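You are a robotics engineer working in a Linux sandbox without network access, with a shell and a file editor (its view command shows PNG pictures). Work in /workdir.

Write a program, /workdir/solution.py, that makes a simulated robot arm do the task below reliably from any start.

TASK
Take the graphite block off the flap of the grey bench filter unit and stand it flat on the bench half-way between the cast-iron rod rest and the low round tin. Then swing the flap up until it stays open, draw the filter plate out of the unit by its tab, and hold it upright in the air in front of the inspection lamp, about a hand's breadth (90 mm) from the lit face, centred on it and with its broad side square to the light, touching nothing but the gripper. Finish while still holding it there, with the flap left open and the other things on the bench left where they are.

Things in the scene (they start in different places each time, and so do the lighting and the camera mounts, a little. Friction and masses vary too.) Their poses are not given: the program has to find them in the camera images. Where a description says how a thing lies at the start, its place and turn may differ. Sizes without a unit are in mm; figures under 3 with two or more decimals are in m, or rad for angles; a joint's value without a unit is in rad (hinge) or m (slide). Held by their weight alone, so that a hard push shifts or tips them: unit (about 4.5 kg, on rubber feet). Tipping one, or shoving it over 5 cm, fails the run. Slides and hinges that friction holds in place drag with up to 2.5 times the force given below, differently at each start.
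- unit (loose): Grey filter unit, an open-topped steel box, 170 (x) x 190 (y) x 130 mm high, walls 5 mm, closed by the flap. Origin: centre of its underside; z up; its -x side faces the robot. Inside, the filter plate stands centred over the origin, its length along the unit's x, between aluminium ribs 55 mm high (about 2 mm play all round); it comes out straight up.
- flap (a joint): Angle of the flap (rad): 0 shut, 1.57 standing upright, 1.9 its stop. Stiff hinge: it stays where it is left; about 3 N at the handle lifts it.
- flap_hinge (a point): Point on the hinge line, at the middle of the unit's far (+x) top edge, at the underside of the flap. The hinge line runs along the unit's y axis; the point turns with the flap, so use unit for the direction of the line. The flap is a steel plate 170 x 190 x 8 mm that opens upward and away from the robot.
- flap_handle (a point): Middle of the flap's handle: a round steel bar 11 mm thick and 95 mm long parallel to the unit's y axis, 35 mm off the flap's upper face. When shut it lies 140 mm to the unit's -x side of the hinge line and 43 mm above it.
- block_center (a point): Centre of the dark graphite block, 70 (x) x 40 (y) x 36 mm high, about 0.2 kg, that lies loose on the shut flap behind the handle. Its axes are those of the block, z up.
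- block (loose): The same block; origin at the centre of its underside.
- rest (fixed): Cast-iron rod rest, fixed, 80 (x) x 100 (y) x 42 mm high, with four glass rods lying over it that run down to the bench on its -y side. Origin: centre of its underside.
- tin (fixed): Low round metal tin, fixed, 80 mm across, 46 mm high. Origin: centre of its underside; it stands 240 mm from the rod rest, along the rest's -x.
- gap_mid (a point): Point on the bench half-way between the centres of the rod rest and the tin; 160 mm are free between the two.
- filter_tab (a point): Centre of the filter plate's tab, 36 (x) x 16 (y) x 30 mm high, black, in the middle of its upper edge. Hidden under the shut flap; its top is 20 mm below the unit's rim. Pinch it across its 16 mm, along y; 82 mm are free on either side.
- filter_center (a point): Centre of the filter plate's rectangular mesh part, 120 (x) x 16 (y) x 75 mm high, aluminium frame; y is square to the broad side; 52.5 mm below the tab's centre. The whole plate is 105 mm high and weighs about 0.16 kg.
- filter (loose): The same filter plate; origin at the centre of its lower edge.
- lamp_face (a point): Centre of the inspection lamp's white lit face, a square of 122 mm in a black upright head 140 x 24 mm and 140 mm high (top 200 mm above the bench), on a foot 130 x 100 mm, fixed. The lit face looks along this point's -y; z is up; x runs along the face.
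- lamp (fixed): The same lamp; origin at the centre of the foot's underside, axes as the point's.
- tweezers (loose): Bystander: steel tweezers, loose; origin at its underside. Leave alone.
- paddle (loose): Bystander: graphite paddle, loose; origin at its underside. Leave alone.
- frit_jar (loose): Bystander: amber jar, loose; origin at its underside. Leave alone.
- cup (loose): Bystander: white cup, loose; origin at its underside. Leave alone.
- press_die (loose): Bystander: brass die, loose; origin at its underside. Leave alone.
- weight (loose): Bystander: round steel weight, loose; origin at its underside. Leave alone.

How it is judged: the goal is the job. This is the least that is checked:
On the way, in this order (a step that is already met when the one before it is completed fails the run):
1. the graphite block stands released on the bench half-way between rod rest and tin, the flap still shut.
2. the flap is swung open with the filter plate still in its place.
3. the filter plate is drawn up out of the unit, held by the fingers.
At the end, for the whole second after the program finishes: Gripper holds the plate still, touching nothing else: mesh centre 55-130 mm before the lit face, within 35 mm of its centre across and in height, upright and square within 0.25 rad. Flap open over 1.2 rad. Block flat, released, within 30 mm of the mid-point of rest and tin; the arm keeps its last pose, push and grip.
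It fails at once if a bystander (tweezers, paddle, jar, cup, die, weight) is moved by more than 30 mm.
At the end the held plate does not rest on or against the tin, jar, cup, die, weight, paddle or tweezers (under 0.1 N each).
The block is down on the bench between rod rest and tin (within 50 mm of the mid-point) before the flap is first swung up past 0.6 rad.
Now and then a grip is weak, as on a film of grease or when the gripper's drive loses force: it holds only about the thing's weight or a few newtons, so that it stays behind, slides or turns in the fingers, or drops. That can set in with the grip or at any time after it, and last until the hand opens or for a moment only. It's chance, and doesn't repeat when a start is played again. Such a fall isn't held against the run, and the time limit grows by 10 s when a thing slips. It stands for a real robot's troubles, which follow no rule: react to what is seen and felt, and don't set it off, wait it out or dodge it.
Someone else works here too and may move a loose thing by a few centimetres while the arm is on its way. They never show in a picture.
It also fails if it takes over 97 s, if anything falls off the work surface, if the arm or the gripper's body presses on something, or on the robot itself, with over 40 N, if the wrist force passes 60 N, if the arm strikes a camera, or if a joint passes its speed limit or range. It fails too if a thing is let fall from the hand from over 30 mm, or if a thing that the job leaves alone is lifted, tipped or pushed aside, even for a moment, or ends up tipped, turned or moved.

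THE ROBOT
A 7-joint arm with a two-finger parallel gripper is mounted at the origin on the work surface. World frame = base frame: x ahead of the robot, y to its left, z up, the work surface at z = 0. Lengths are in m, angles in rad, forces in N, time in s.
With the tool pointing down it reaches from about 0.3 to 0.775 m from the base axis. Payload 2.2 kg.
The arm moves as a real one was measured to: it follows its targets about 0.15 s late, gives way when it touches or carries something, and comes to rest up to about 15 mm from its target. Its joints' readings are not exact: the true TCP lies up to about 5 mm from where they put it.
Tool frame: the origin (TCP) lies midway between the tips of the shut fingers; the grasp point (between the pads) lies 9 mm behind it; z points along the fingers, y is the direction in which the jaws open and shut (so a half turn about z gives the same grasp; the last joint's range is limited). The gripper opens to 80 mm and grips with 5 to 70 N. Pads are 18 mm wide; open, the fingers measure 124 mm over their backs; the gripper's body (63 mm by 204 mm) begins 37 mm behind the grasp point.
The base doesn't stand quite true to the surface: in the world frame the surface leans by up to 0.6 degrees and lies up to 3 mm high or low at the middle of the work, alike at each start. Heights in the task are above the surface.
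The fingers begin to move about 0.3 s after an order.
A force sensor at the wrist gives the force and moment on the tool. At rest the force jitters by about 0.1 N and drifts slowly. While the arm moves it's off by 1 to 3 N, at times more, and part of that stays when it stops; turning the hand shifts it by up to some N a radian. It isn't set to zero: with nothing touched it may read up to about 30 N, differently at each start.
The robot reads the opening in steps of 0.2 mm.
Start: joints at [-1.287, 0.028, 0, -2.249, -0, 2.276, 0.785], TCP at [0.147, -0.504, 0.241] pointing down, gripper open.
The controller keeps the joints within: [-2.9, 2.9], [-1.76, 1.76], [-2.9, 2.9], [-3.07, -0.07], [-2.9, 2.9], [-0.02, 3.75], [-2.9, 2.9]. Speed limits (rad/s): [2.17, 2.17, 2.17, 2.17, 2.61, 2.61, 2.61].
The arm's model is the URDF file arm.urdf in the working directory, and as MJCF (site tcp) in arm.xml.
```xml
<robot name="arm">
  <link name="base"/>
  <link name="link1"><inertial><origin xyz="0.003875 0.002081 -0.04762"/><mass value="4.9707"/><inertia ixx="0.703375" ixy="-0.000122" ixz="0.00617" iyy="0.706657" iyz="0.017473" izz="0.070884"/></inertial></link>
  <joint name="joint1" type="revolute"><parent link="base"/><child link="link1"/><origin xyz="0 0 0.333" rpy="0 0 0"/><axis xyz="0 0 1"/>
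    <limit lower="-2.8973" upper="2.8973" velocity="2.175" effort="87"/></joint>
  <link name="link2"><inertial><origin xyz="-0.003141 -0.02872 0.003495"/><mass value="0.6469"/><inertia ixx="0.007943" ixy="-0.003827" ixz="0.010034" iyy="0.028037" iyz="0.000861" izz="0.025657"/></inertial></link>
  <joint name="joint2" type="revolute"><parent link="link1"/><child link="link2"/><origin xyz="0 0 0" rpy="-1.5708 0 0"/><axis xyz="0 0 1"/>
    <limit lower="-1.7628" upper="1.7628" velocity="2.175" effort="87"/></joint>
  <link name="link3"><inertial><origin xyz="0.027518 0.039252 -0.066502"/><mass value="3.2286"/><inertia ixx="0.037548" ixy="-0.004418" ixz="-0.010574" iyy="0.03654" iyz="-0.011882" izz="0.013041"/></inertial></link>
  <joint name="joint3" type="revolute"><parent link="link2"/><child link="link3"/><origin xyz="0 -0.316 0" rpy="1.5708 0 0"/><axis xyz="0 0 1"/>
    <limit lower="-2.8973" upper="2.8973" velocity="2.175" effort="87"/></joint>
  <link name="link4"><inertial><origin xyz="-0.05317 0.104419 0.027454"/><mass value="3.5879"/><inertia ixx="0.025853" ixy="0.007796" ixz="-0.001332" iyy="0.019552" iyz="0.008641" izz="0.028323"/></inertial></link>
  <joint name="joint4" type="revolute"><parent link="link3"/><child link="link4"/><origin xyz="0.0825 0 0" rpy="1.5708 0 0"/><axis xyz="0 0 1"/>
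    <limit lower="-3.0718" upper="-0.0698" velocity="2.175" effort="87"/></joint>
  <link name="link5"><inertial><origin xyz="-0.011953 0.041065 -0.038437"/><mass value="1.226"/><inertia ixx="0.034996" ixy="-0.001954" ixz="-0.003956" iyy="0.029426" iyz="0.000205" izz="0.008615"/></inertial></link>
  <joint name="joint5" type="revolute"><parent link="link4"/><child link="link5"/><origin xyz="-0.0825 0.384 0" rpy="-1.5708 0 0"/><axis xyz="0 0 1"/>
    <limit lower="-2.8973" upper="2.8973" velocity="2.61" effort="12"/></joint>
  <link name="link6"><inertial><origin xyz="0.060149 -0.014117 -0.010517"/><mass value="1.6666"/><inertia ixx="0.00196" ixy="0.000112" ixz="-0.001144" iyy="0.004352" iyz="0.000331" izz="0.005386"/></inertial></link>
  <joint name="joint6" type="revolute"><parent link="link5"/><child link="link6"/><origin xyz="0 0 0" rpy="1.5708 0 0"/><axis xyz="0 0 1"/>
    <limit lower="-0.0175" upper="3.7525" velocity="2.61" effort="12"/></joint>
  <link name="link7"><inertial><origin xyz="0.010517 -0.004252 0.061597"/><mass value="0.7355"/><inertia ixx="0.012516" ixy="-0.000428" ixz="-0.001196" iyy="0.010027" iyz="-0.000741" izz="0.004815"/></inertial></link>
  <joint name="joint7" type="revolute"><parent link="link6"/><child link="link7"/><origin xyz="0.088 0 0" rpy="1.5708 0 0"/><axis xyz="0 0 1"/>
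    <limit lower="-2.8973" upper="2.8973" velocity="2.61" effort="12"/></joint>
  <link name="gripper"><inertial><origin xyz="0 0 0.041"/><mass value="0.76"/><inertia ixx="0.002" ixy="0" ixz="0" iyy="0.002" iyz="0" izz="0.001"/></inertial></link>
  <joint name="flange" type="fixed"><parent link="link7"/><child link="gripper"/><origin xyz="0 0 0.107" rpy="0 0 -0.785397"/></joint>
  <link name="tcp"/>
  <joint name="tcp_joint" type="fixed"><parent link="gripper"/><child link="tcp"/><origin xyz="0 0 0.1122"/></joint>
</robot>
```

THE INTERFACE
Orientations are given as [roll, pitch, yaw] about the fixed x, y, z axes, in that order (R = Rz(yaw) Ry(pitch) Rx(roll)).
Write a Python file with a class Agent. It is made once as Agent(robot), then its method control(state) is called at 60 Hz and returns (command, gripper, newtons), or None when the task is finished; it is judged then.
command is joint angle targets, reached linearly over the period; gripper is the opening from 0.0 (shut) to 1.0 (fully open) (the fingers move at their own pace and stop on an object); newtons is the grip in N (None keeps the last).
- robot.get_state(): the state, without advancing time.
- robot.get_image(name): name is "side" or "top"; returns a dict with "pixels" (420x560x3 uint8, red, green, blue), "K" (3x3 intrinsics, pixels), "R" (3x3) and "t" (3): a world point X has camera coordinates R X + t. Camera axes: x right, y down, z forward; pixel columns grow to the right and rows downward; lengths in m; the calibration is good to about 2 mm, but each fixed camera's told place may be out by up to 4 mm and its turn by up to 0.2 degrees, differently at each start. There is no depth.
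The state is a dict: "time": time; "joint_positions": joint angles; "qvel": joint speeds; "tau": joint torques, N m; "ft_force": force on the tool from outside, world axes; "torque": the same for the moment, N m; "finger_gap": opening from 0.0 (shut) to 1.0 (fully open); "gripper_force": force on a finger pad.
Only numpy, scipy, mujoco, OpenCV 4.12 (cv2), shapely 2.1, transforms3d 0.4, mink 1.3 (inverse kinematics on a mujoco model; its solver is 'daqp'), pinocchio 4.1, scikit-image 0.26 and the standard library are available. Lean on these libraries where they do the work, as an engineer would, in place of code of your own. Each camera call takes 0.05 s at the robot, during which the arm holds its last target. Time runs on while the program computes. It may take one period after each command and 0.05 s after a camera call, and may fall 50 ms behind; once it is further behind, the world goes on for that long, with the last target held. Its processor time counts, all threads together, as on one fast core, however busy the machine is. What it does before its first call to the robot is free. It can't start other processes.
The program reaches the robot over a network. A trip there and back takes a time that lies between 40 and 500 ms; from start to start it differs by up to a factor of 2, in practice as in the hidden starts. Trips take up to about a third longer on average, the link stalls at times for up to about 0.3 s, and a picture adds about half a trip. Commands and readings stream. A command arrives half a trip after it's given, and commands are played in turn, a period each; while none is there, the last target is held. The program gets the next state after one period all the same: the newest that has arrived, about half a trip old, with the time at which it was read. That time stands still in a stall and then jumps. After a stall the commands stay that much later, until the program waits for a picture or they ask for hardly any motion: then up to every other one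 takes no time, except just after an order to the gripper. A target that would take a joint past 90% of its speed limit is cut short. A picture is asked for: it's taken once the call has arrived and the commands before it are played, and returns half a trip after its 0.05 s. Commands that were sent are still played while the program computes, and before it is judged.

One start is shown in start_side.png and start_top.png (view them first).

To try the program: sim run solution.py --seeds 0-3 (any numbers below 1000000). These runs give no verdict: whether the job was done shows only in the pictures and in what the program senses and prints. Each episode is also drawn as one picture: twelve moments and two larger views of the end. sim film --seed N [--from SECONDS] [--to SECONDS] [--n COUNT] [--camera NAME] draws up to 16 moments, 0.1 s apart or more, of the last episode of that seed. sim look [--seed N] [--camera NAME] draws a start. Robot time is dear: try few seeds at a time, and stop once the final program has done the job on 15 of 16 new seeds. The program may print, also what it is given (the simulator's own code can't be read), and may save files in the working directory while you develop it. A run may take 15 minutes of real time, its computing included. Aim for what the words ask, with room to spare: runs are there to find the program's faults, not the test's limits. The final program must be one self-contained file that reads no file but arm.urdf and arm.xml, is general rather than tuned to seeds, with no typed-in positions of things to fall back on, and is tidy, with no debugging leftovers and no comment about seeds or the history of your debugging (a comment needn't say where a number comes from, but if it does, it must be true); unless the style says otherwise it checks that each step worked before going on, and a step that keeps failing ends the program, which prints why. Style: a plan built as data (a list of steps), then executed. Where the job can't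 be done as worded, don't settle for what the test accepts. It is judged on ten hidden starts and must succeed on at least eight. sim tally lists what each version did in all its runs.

View /workdir/start_side.png

View /workdir/start_top.png

```bash
cd /workdir; ls -la; cat arm.xml; sim --help; nproc
```

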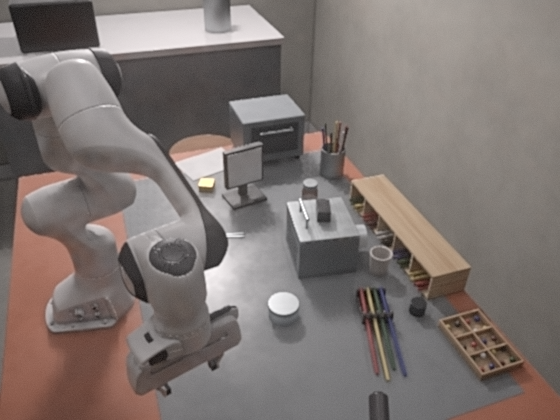

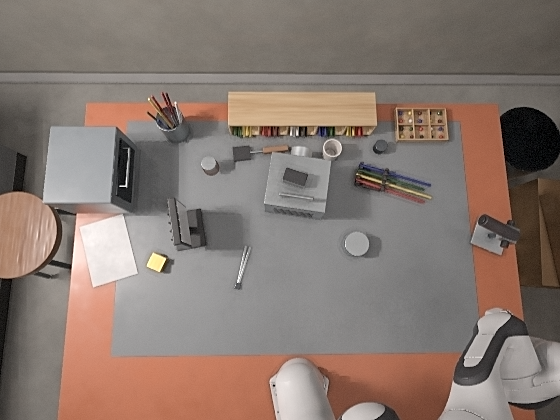

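```text
total 632
drwxr-xr-x  3 agent agent   4096 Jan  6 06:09 .
drwxr-xr-x 23 root  root    4096 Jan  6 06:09 ..
-rw-r--r--  1 agent agent   3571 Jan  1  1970 arm.urdf
-rw-r--r--  1 agent agent   2542 Jan  1  1970 arm.xml
drwxr-xr-x  2 agent agent   4096 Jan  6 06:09 pics
-rw-r--r--  1 agent agent 309564 Jan  1  1970 start_side.png
-rw-r--r--  1 agent agent 312442 Jan  1  1970 start_top.png
<mujoco model="arm">
  <compiler angle="radian" eulerseq="XYZ"/>
  <worldbody>
    <body name="link1" pos="0 0 0.333" euler="0 0 0">
      <joint name="joint1" axis="0 0 1" range="-2.8973 2.8973" armature="0.178"/>
      <inertial pos="0.003875 0.002081 -0.04762" mass="4.9707" fullinertia="0.703375 0.706657 0.070884 -0.000122 0.00617 0.017473"/>
      <body name="link2" pos="0 0 0" euler="-1.5708 0 0">
        <joint name="joint2" axis="0 0 1" range="-1.7628 1.7628" armature="0.224"/>
        <inertial pos="-0.003141 -0.02872 0.003495" mass="0.6469" fullinertia="0.007943 0.028037 0.025657 -0.003827 0.010034 0.000861"/>
        <body name="link3" pos="0 -0.316 0" euler="1.5708 0 0">
          <joint name="joint3" axis="0 0 1" range="-2.8973 2.8973" armature="0.163"/>
          <inertial pos="0.027518 0.039252 -0.066502" mass="3.2286" fullinertia="0.037548 0.03654 0.013041 -0.004418 -0.010574 -0.011882"/>
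          <body name="link4" pos="0.0825 0 0" euler="1.5708 0 0">
            <joint name="joint4" axis="0 0 1" range="-3.0718 -0.0698" armature="0.0147"/>
            <inertial pos="-0.05317 0.104419 0.027454" mass="3.5879" fullinertia="0.025853 0.019552 0.028323 0.007796 -0.001332 0.008641"/>
            <body name="link5" pos="-0.0825 0.384 0" euler="-1.5708 0 0">
              <joint name="joint5" axis="0 0 1" range="-2.8973 2.8973" armature="0.0793"/>
              <inertial pos="-0.011953 0.041065 -0.038437" mass="1.226" fullinertia="0.034996 0.029426 0.008615 -0.001954 -0.003956 0.000205"/>
              <body name="link6" pos="0 0 0" euler="1.5708 0 0">
                <joint name="joint6" axis="0 0 1" range="-0.0175 3.7525" armature="0.0414"/>
                <inertial pos="0.060149 -0.014117 -0.010517" mass="1.6666" fullinertia="0.00196 0.004352 0.005386 0.000112 -0.001144 0.000331"/>
                <body name="link7" pos="0.088 0 0" euler="1.5708 0 0">
                  <joint name="joint7" axis="0 0 1" range="-2.8973 2.8973" armature="0.0268"/>
                  <inertial pos="0.010517 -0.004252 0.061597" mass="0.7355" fullinertia="0.012516 0.010027 0.004815 -0.000428 -0.001196 -0.000741"/>
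                  <body name="gripper" pos="0 0 0.107" euler="0 0 -0.785397">
                    <inertial pos="0 0 0.041" mass="0.76" diaginertia="0.002 0.002 0.001"/>
                    <site name="tcp" pos="0 0 0.1122"/>
                  </body>
                </body>
              </body>
            </body>
          </body>
        </body>
      </body>
    </body>
  </worldbody>
</mujoco>usage: sim [-h] {run,look,film,tally} ...

positional arguments:
  {run,look,film,tally}

options:
  -h, --help            show this help message and exit
4
```

```bash
cd /workdir; sim run --help; sim look --help; sim film --help; sim tally; ls pics; python -c "import matplotlib; print(matplotlib.__version__)"; python --version; time sim look --seed 1
```

```text
usage: sim run [-h] [--seeds SEEDS] [--film] program

positional arguments:
  program

options:
  -h, --help     show this help message and exit
  --seeds SEEDS
  --film
usage: sim look [-h] [--seed SEED] [--camera CAMERA]

options:
  -h, --help       show this help message and exit
  --seed SEED
  --camera CAMERA
usage: sim film [-h] [--seed SEED] [--from START] [--to STOP] [--n N]
                [--camera CAMERA]

options:
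  -h, --help       show this help message and exit
  --seed SEED
  --from START
  --to STOP
  --n N
  --camera CAMERA
no runs yet
Python 3.13.15
picture: /workdir/pics/look_1.png
Traceback (most recent call last):
  File "<string>", line 1, in <module>
    import matplotlib; print(matplotlib.__version__)
    ^^^^^^^^^^^^^^^^^
ModuleNotFoundError: No module named 'matplotlib'

real	0m3.457s
user	0m0.034s
sys	0m0.005s
```

View /workdir/pics/look_1.png

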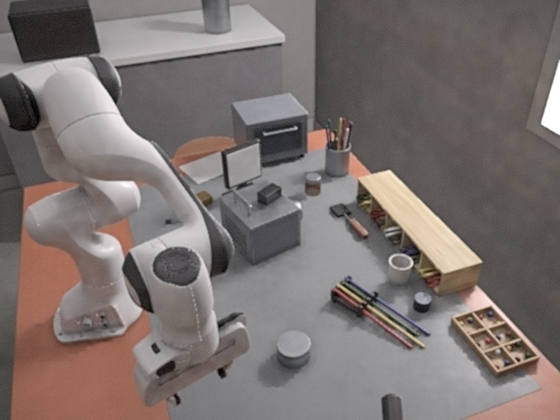

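```bash
cd /workdir; mkdir -p data; cat > cap.py <<'E'
import numpy as np, pickle, time, os
class Agent:
    def __init__(s, robot):
        s.r=robot; st=robot.get_state(); print(st)
        d={'st':st,'im':[]}
        for n in ['top','side','top','side']:
            d['im'].append((n,robot.get_image(n))); print(robot.get_state()['time'])
        k=len([f for f in os.listdir('/workdir/data') if f.startswith('cap')])
        pickle.dump(d,open('/workdir/data/cap_%d.pkl'%time.time_ns(),'wb'))
    def control(s,st): return None
E
time sim run cap.py --seeds 0-11 | tail -60; ls data
```

```text
    0.1083
    0.2667
    0.4
    0.5417
seed 7: ran (1.99 s)
  peaks (forces smoothed over 0.04 s; joint_speed as a share of its limit): {'wrist_N': 0.07, 'joint_speed': 0.0}
  printed:
    {'time': 0.0, 'joint_positions': array([-1.28710115e+00,  2.65874516e-02,  1.00133738e-04, -2.25290788e+00,
            1.03275370e-06,  2.27624586e+00,  7.85399411e-01]), 'qvel': array([ 1.59252763e-04, -8.27961293e-05,  2.72338062e-03, -1.81622369e-03,
            1.02487121e-03,  7.62563867e-04, -1.26368120e-03]), 'tau': array([ -0.17383691, -29.37237038,  -0.15751967,  21.72901177,
             0.48027983,   2.50561188,   0.02989031]), 'ft_force': array([ 2.50258033, -8.3125421 ,  0.89813223]), 'torque': array([-0.20107028, -0.06568394, -0.06925995]), 'gripper_force': 0.0, 'finger_gap': 0.9993043478260869}
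    0.125
    0.3
    0.4833
    0.6583
seed 8: ran (1.92 s)
  peaks (forces smoothed over 0.04 s; joint_speed as a share of its limit): {'wrist_N': 0.07, 'joint_speed': 0.0}
  printed:
    {'time': 0.0, 'joint_positions': array([-1.28709940e+00,  2.65859255e-02,  9.66515989e-05, -2.25290214e+00,
            2.55321737e-06,  2.27625134e+00,  7.85401552e-01]), 'qvel': array([ 0.00014201, -0.00032773,  0.00013143,  0.00081706,  0.00074375,
           -0.00285025, -0.00282021]), 'tau': array([-1.73955724e-01, -2.93733558e+01, -1.53454633e-01,  2.17197577e+01,
            4.83512920e-01,  2.51094991e+00,  2.58247456e-02]), 'ft_force': array([-0.22730517,  0.30902476,  7.55891874]), 'torque': array([ 0.12402312, -0.04068795,  0.00201769]), 'gripper_force': 0.0, 'finger_gap': 0.9993043478260869}
    0.125
    0.2833
    0.425
    0.5833
seed 9: ran (1.91 s)
  peaks (forces smoothed over 0.04 s; joint_speed as a share of its limit): {'wrist_N': 0.07, 'joint_speed': 0.0}
  printed:
    {'time': 0.0, 'joint_positions': array([-1.28709673e+00,  2.65841531e-02,  1.04137390e-04, -2.25289943e+00,
           -2.48863414e-06,  2.27624955e+00,  7.85400361e-01]), 'qvel': array([-0.0009536 , -0.00057263,  0.0006147 , -0.00149589, -0.00015906,
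           -0.00012716,  0.00044566]), 'tau': array([-1.84745377e-01, -2.93732166e+01, -1.46951014e-01,  2.17252429e+01,
            4.79516549e-01,  2.50770531e+00,  2.33858676e-02]), 'ft_force': array([-4.59836265, -3.06517771, -6.45525894]), 'torque': array([-0.08835713,  0.02523634,  0.05323826]), 'gripper_force': 0.0, 'finger_gap': 0.9993043478260869}
    0.1083
    0.2667
    0.4083
    0.5583
seed 10: ran (2.08 s)
  peaks (forces smoothed over 0.04 s; joint_speed as a share of its limit): {'wrist_N': 0.07, 'joint_speed': 0.0}
  printed:
    {'time': 0.0, 'joint_positions': array([-1.28709957e+00,  2.65895914e-02,  1.00656770e-04, -2.25290204e+00,
            1.65021148e-06,  2.27624624e+00,  7.85398000e-01]), 'qvel': array([ 0.00197828, -0.00145081,  0.00086717,  0.00018964, -0.00010398,
           -0.00191794, -0.00144777]), 'tau': array([-1.77729120e-01, -2.93643459e+01, -1.51921830e-01,  2.17200325e+01,
            4.84660183e-01,  2.51231865e+00,  2.33814638e-02]), 'ft_force': array([ 3.06872479, 15.4333887 ,  8.99354545]), 'torque': array([-0.1739059 ,  0.35078575, -0.54465308]), 'gripper_force': 0.0, 'finger_gap': 0.9993043478260869}
    0.1417
    0.3333
    0.5417
    0.725
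seed 11: ran (2.13 s)
  peaks (forces smoothed over 0.04 s; joint_speed as a share of its limit): {'wrist_N': 0.07, 'joint_speed': 0.0}
  printed:
    {'time': 0.0, 'joint_positions': array([-1.28709686e+00,  2.65865302e-02,  9.75333452e-05, -2.25290925e+00,
            1.70513704e-06,  2.27625111e+00,  7.85399590e-01]), 'qvel': array([-0.00287024, -0.00307487, -0.00040888, -0.00069057, -0.00028121,
           -0.00201574, -0.00258279]), 'tau': array([-1.74356628e-01, -2.93678137e+01, -1.60350469e-01,  2.17270388e+01,
            4.76811552e-01,  2.50541787e+00,  2.76648076e-02]), 'ft_force': array([-6.96395983,  4.49909345, -5.39186892]), 'torque': array([ 0.03342503,  0.00111621, -0.04058212]), 'gripper_force': 0.0, 'finger_gap': 0.9993043478260869}
    0.1417
    0.325
    0.5833
    0.8
12 run
cap_1799215791786920632.pkl
cap_1799215793469005284.pkl
cap_1799215793481893876.pkl
cap_1799215793483183323.pkl
cap_1799215796452694292.pkl
cap_1799215798175222274.pkl
cap_1799215798807793556.pkl
cap_1799215799192177711.pkl
cap_1799215801743345273.pkl
cap_1799215802482179610.pkl
cap_1799215803943671860.pkl
cap_1799215804169057633.pkl

real	0m17.127s
user	0m0.023s
sys	0m0.012s
```

```bash
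cd /workdir; cat > show.py <<'E'
import pickle,glob,cv2,numpy as np
np.set_printoptions(precision=4,suppress=True)
D=[pickle.load(open(f,'rb')) for f in sorted(glob.glob('data/cap*'))]
for d in D[:3]:
  for n,im in d['im'][:2]: print(n,im['K'],im['R'],-im['R'].T@im['t'], im.keys())
T=[cv2.resize(d['im'][0][1]['pixels'][90:330,120:480,::-1],None,fx=1.8,fy=1.8,interpolation=cv2.INTER_CUBIC) for d in D]
cv2.imwrite('pics/t.png',np.vstack([np.hstack(T[i:i+3]) for i in range(0,12,3)]))
T=[cv2.resize(d['im'][1][1]['pixels'][110:410,140:480,::-1],None,fx=1.5,fy=1.5,interpolation=cv2.INTER_CUBIC) for d in D]
cv2.imwrite('pics/s.png',np.vstack([np.hstack(T[i:i+4]) for i in range(0,12,4)]))
print((D[0]['im'][0][1]['pixels'].astype(float)-D[0]['im'][2][1]['pixels']).std())
E
python show.py
```

View /workdir/pics/t.png

View /workdir/pics/s.png

```text
top [[369.154    0.     280.4936]
 [  0.     369.154  211.2546]
 [  0.       0.       1.    ]] [[-0.0199 -0.9998 -0.0075]
 [-0.9838  0.021  -0.1782]
 [ 0.1784  0.0038 -0.984 ]] [0.3157 0.0693 1.2714] dict_keys(['pixels', 'K', 'R', 't'])
side [[528.2171   0.     288.1257]
 [  0.     528.2171 214.0643]
 [  0.       0.       1.    ]] [[ 0.9368 -0.3493 -0.0187]
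 [-0.2199 -0.5465 -0.8081]
 [ 0.272   0.7612 -0.5888]] [ 0.1075 -1.0936  1.0263] dict_keys(['pixels', 'K', 'R', 't'])
top [[369.154    0.     280.4936]
 [  0.     369.154  211.2546]
 [  0.       0.       1.    ]] [[ 0.0232 -0.9997 -0.0125]
 [-0.9893 -0.0212 -0.1442]
 [ 0.1439  0.0157 -0.9895]] [0.3386 0.0702 1.2759] dict_keys(['pixels', 'K', 'R', 't'])
side [[528.2171   0.     288.1257]
 [  0.     528.2171 214.0643]
 [  0.       0.       1.    ]] [[ 0.94   -0.3408  0.0125]
 [-0.1896 -0.5528 -0.8115]
 [ 0.2835  0.7604 -0.5843]] [ 0.0876 -1.0861  1.0118] dict_keys(['pixels', 'K', 'R', 't'])
top [[369.154    0.     280.4936]
 [  0.     369.154  211.2546]
 [  0.       0.       1.    ]] [[-0.0059 -1.     -0.0026]
 [-0.9854  0.0062 -0.1701]
 [ 0.1701  0.0015 -0.9854]] [0.3308 0.0595 1.2488] dict_keys(['pixels', 'K', 'R', 't'])
side [[528.2171   0.     288.1257]
 [  0.     528.2171 214.0643]
 [  0.       0.       1.    ]] [[ 0.944  -0.3297  0.0117]
 [-0.1826 -0.5517 -0.8138]
 [ 0.2748  0.7661 -0.581 ]] [ 0.108  -1.108   1.0121] dict_keys(['pixels', 'K', 'R', 't'])
2.6703982946850893
```

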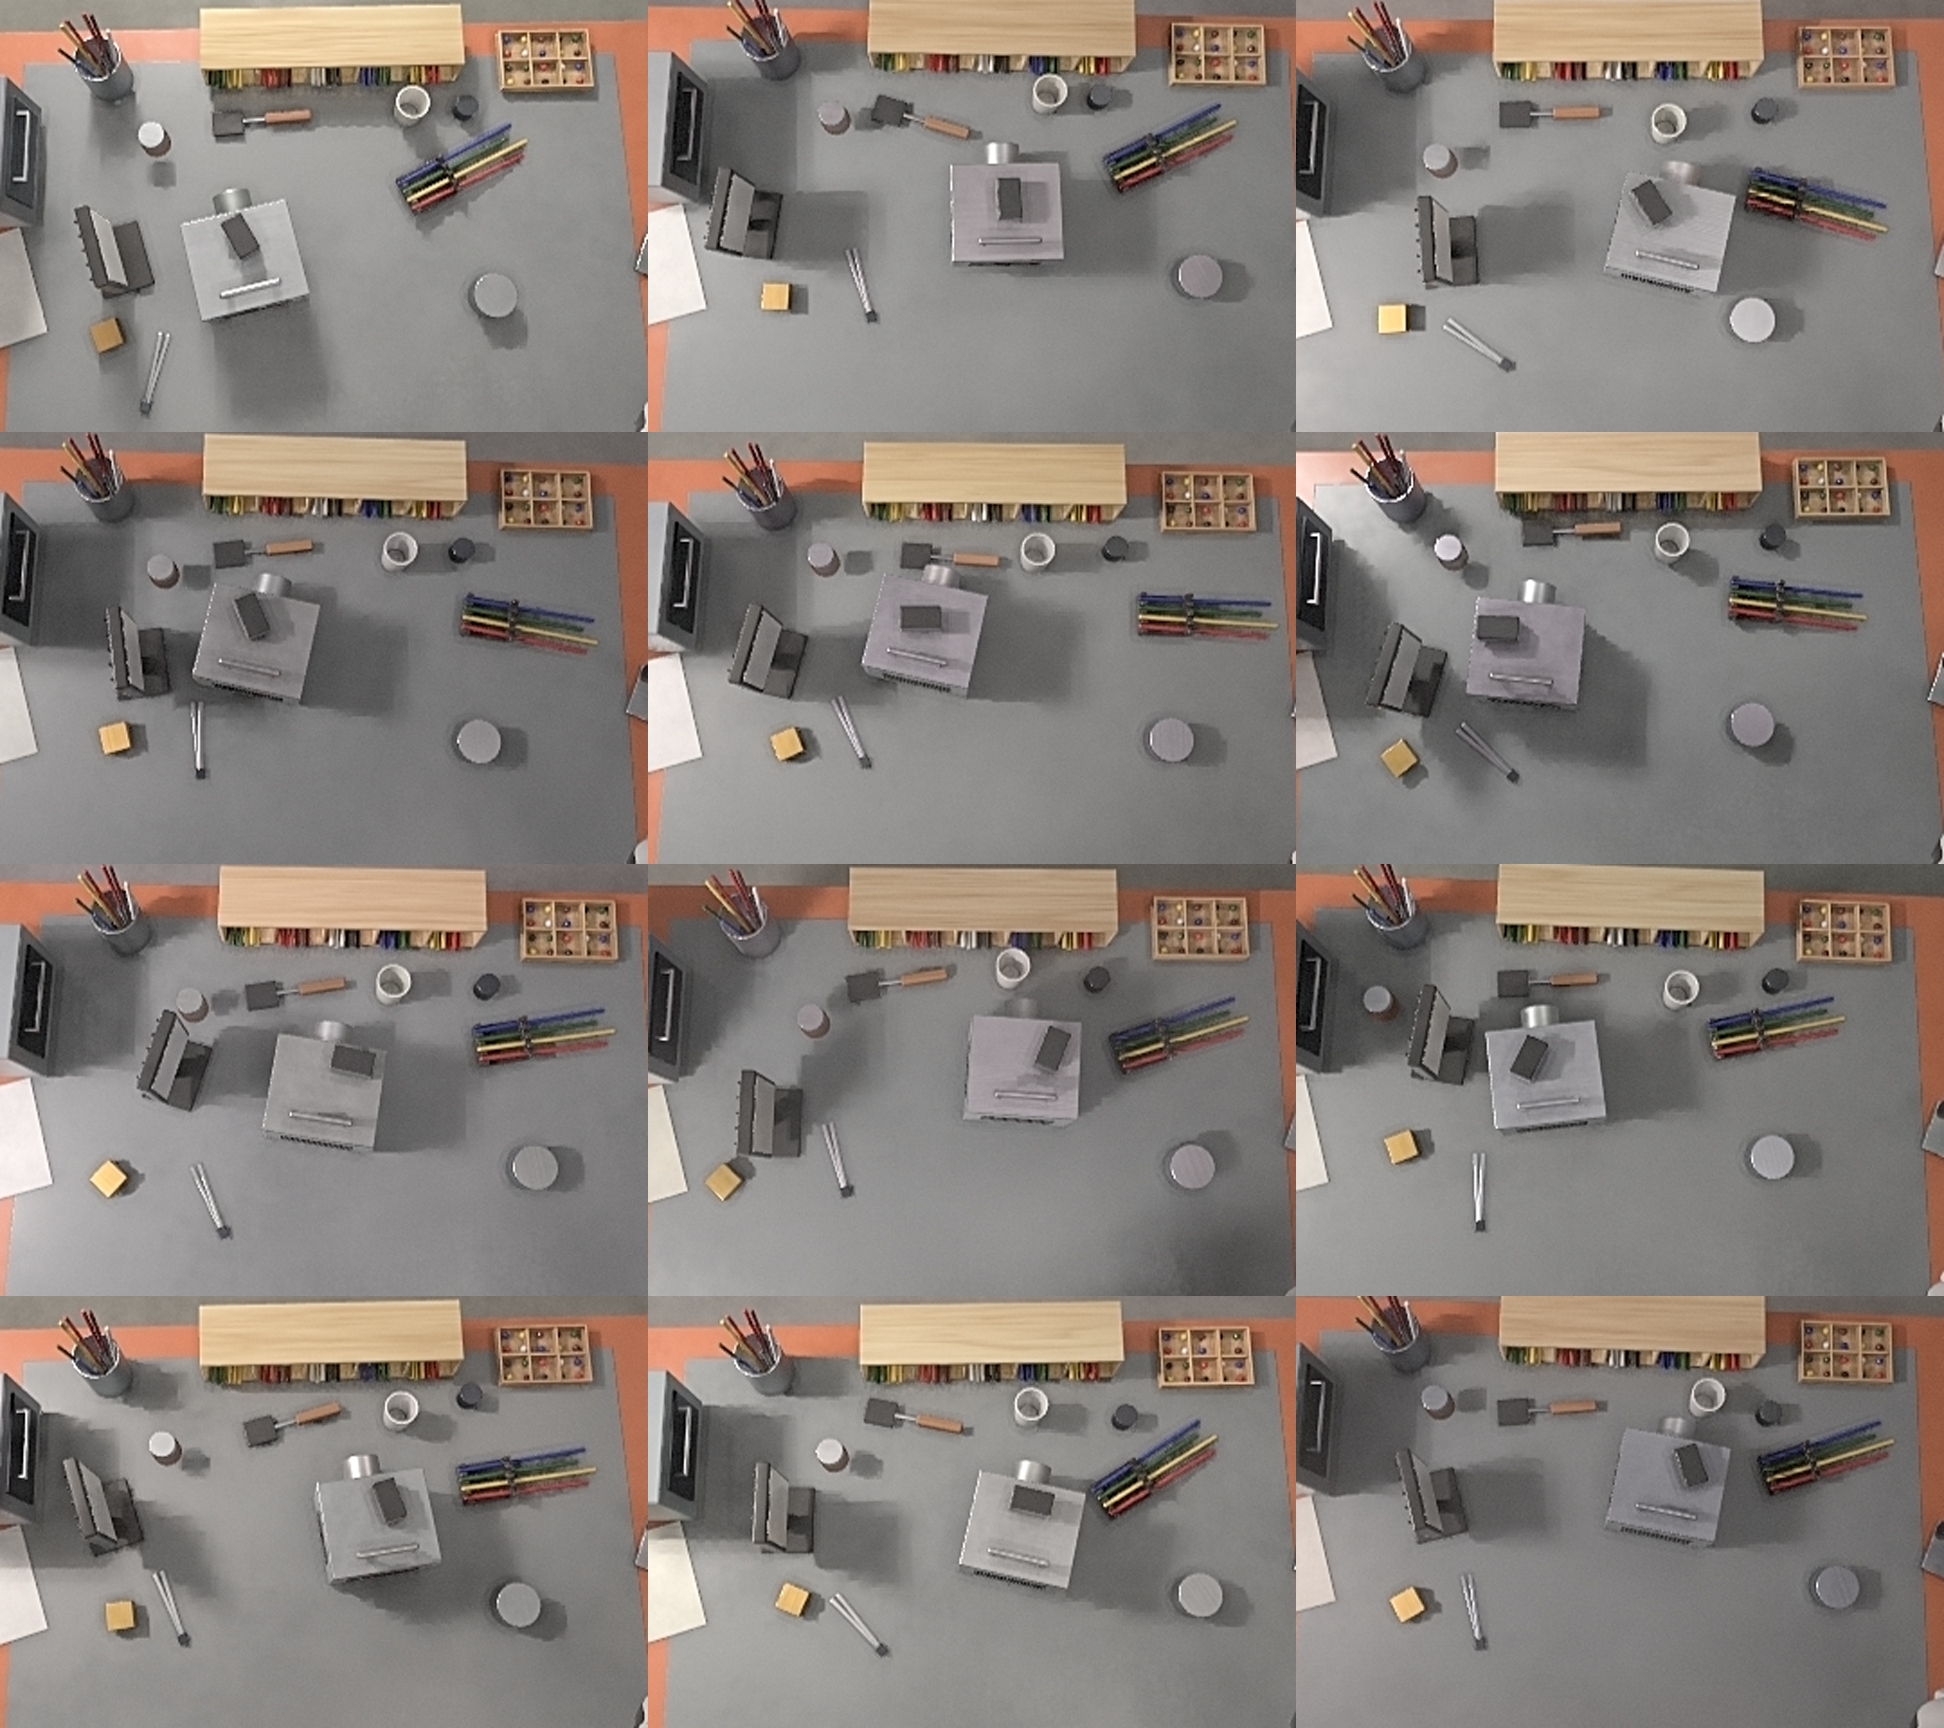

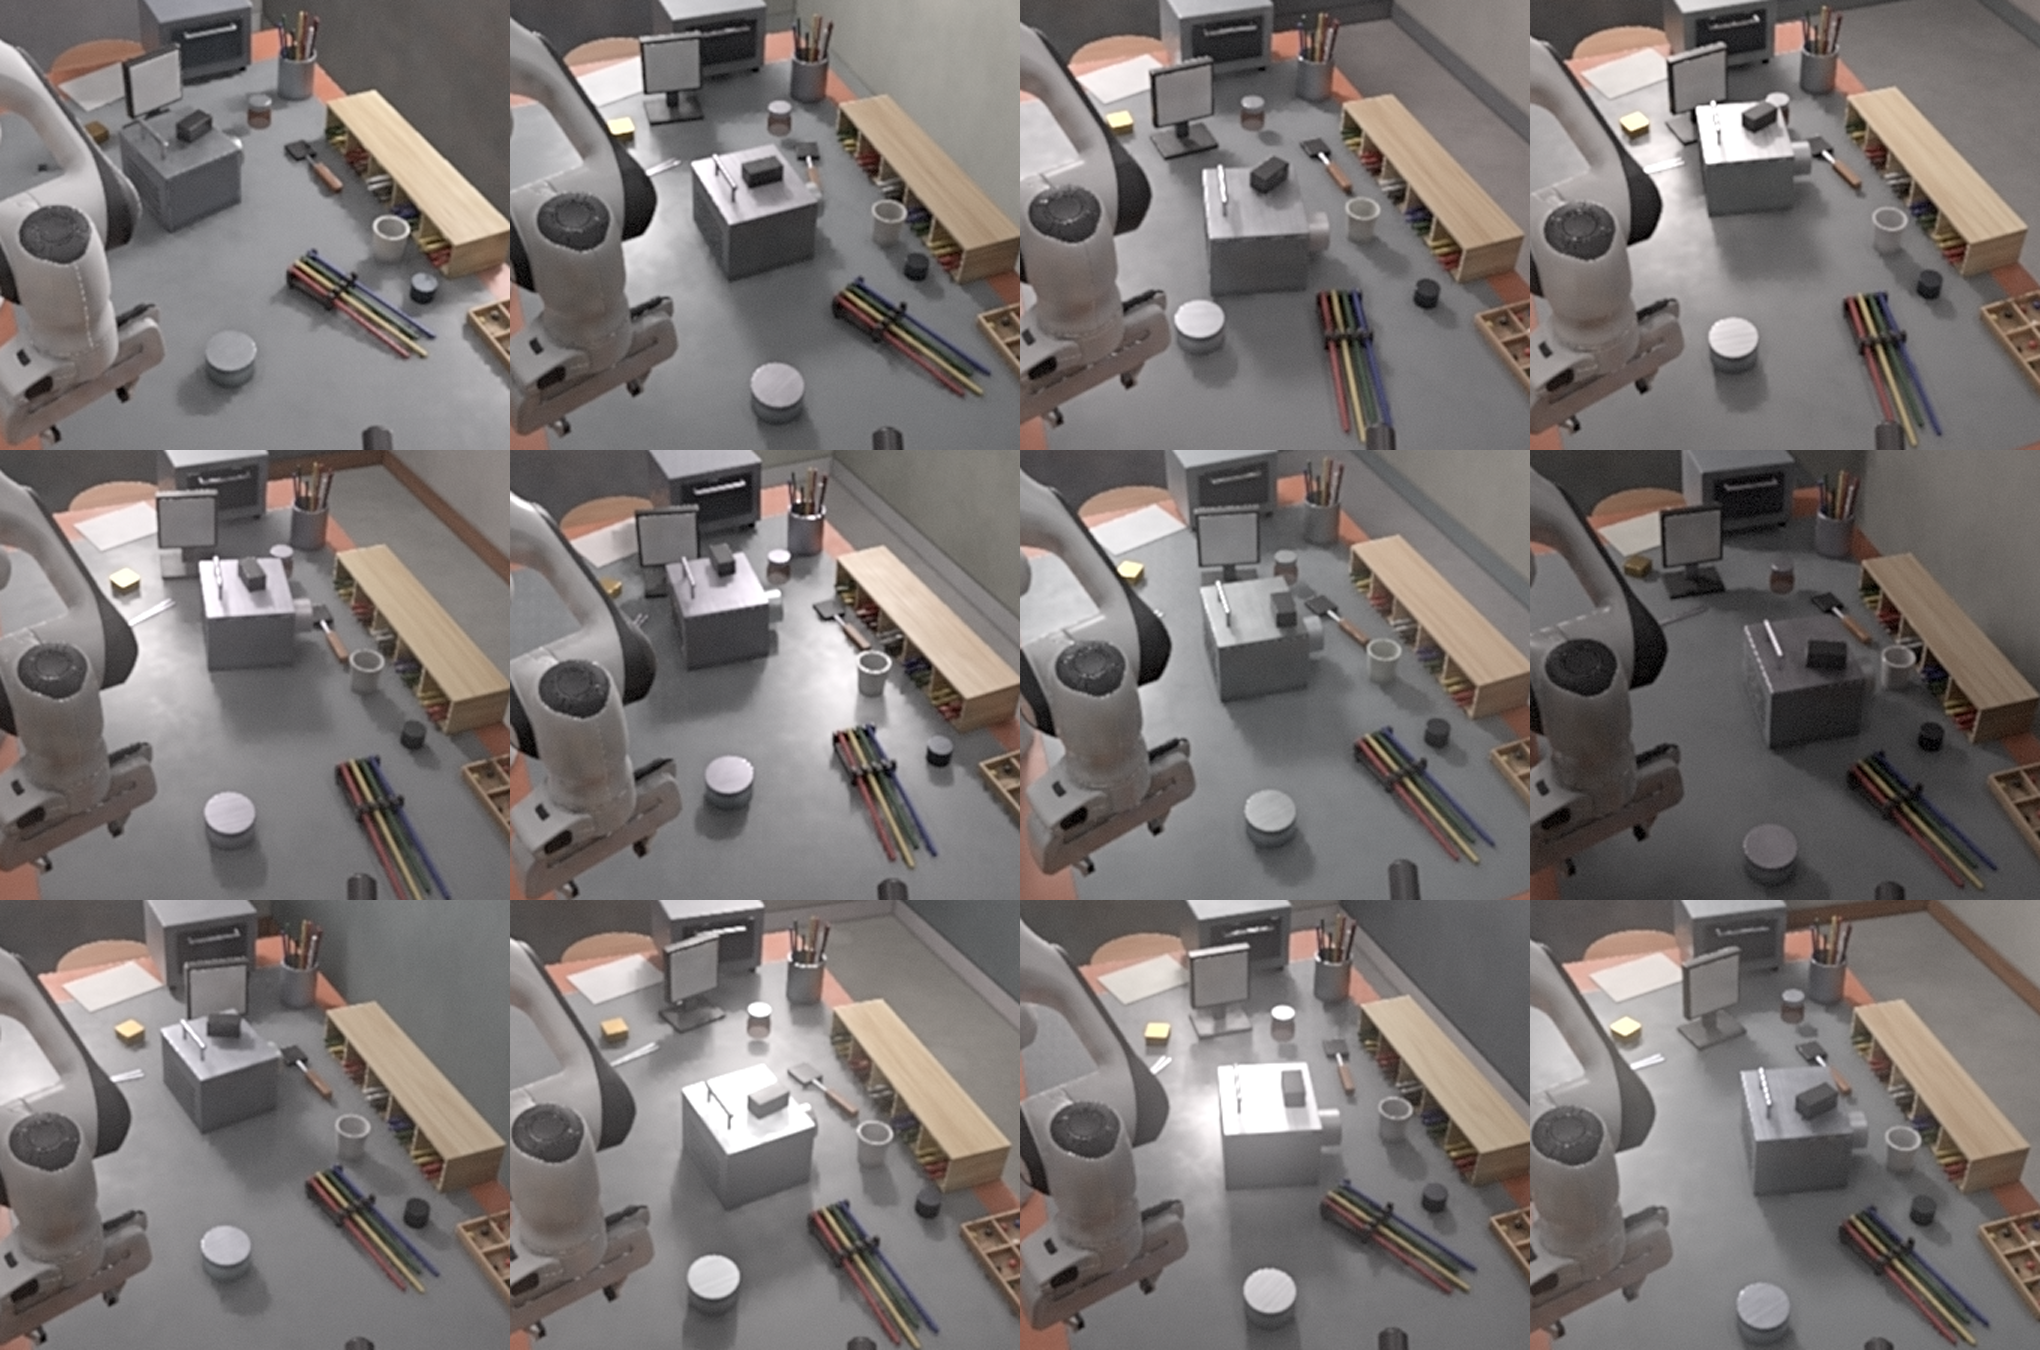

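```bash
cd /workdir; cat > show2.py <<'E'
import pickle,glob,cv2,numpy as np
D=[pickle.load(open(f,'rb')) for f in sorted(glob.glob('data/cap*'))]
def av(d,k): return ((d['im'][k][1]['pixels'].astype(float)+d['im'][k+2][1]['pixels'])/2).astype(np.uint8)[:,:,::-1]
d=D[2]
a=cv2.resize(av(d,0)[160:290,170:460],None,fx=6,fy=6,interpolation=cv2.INTER_CUBIC)
b=cv2.resize(av(d,1)[140:400,190:480],None,fx=6,fy=6,interpolation=cv2.INTER_CUBIC)
cv2.imwrite('pics/t.png',np.vstack([a,b]))
E
python show2.py
```

View /workdir/pics/t.png

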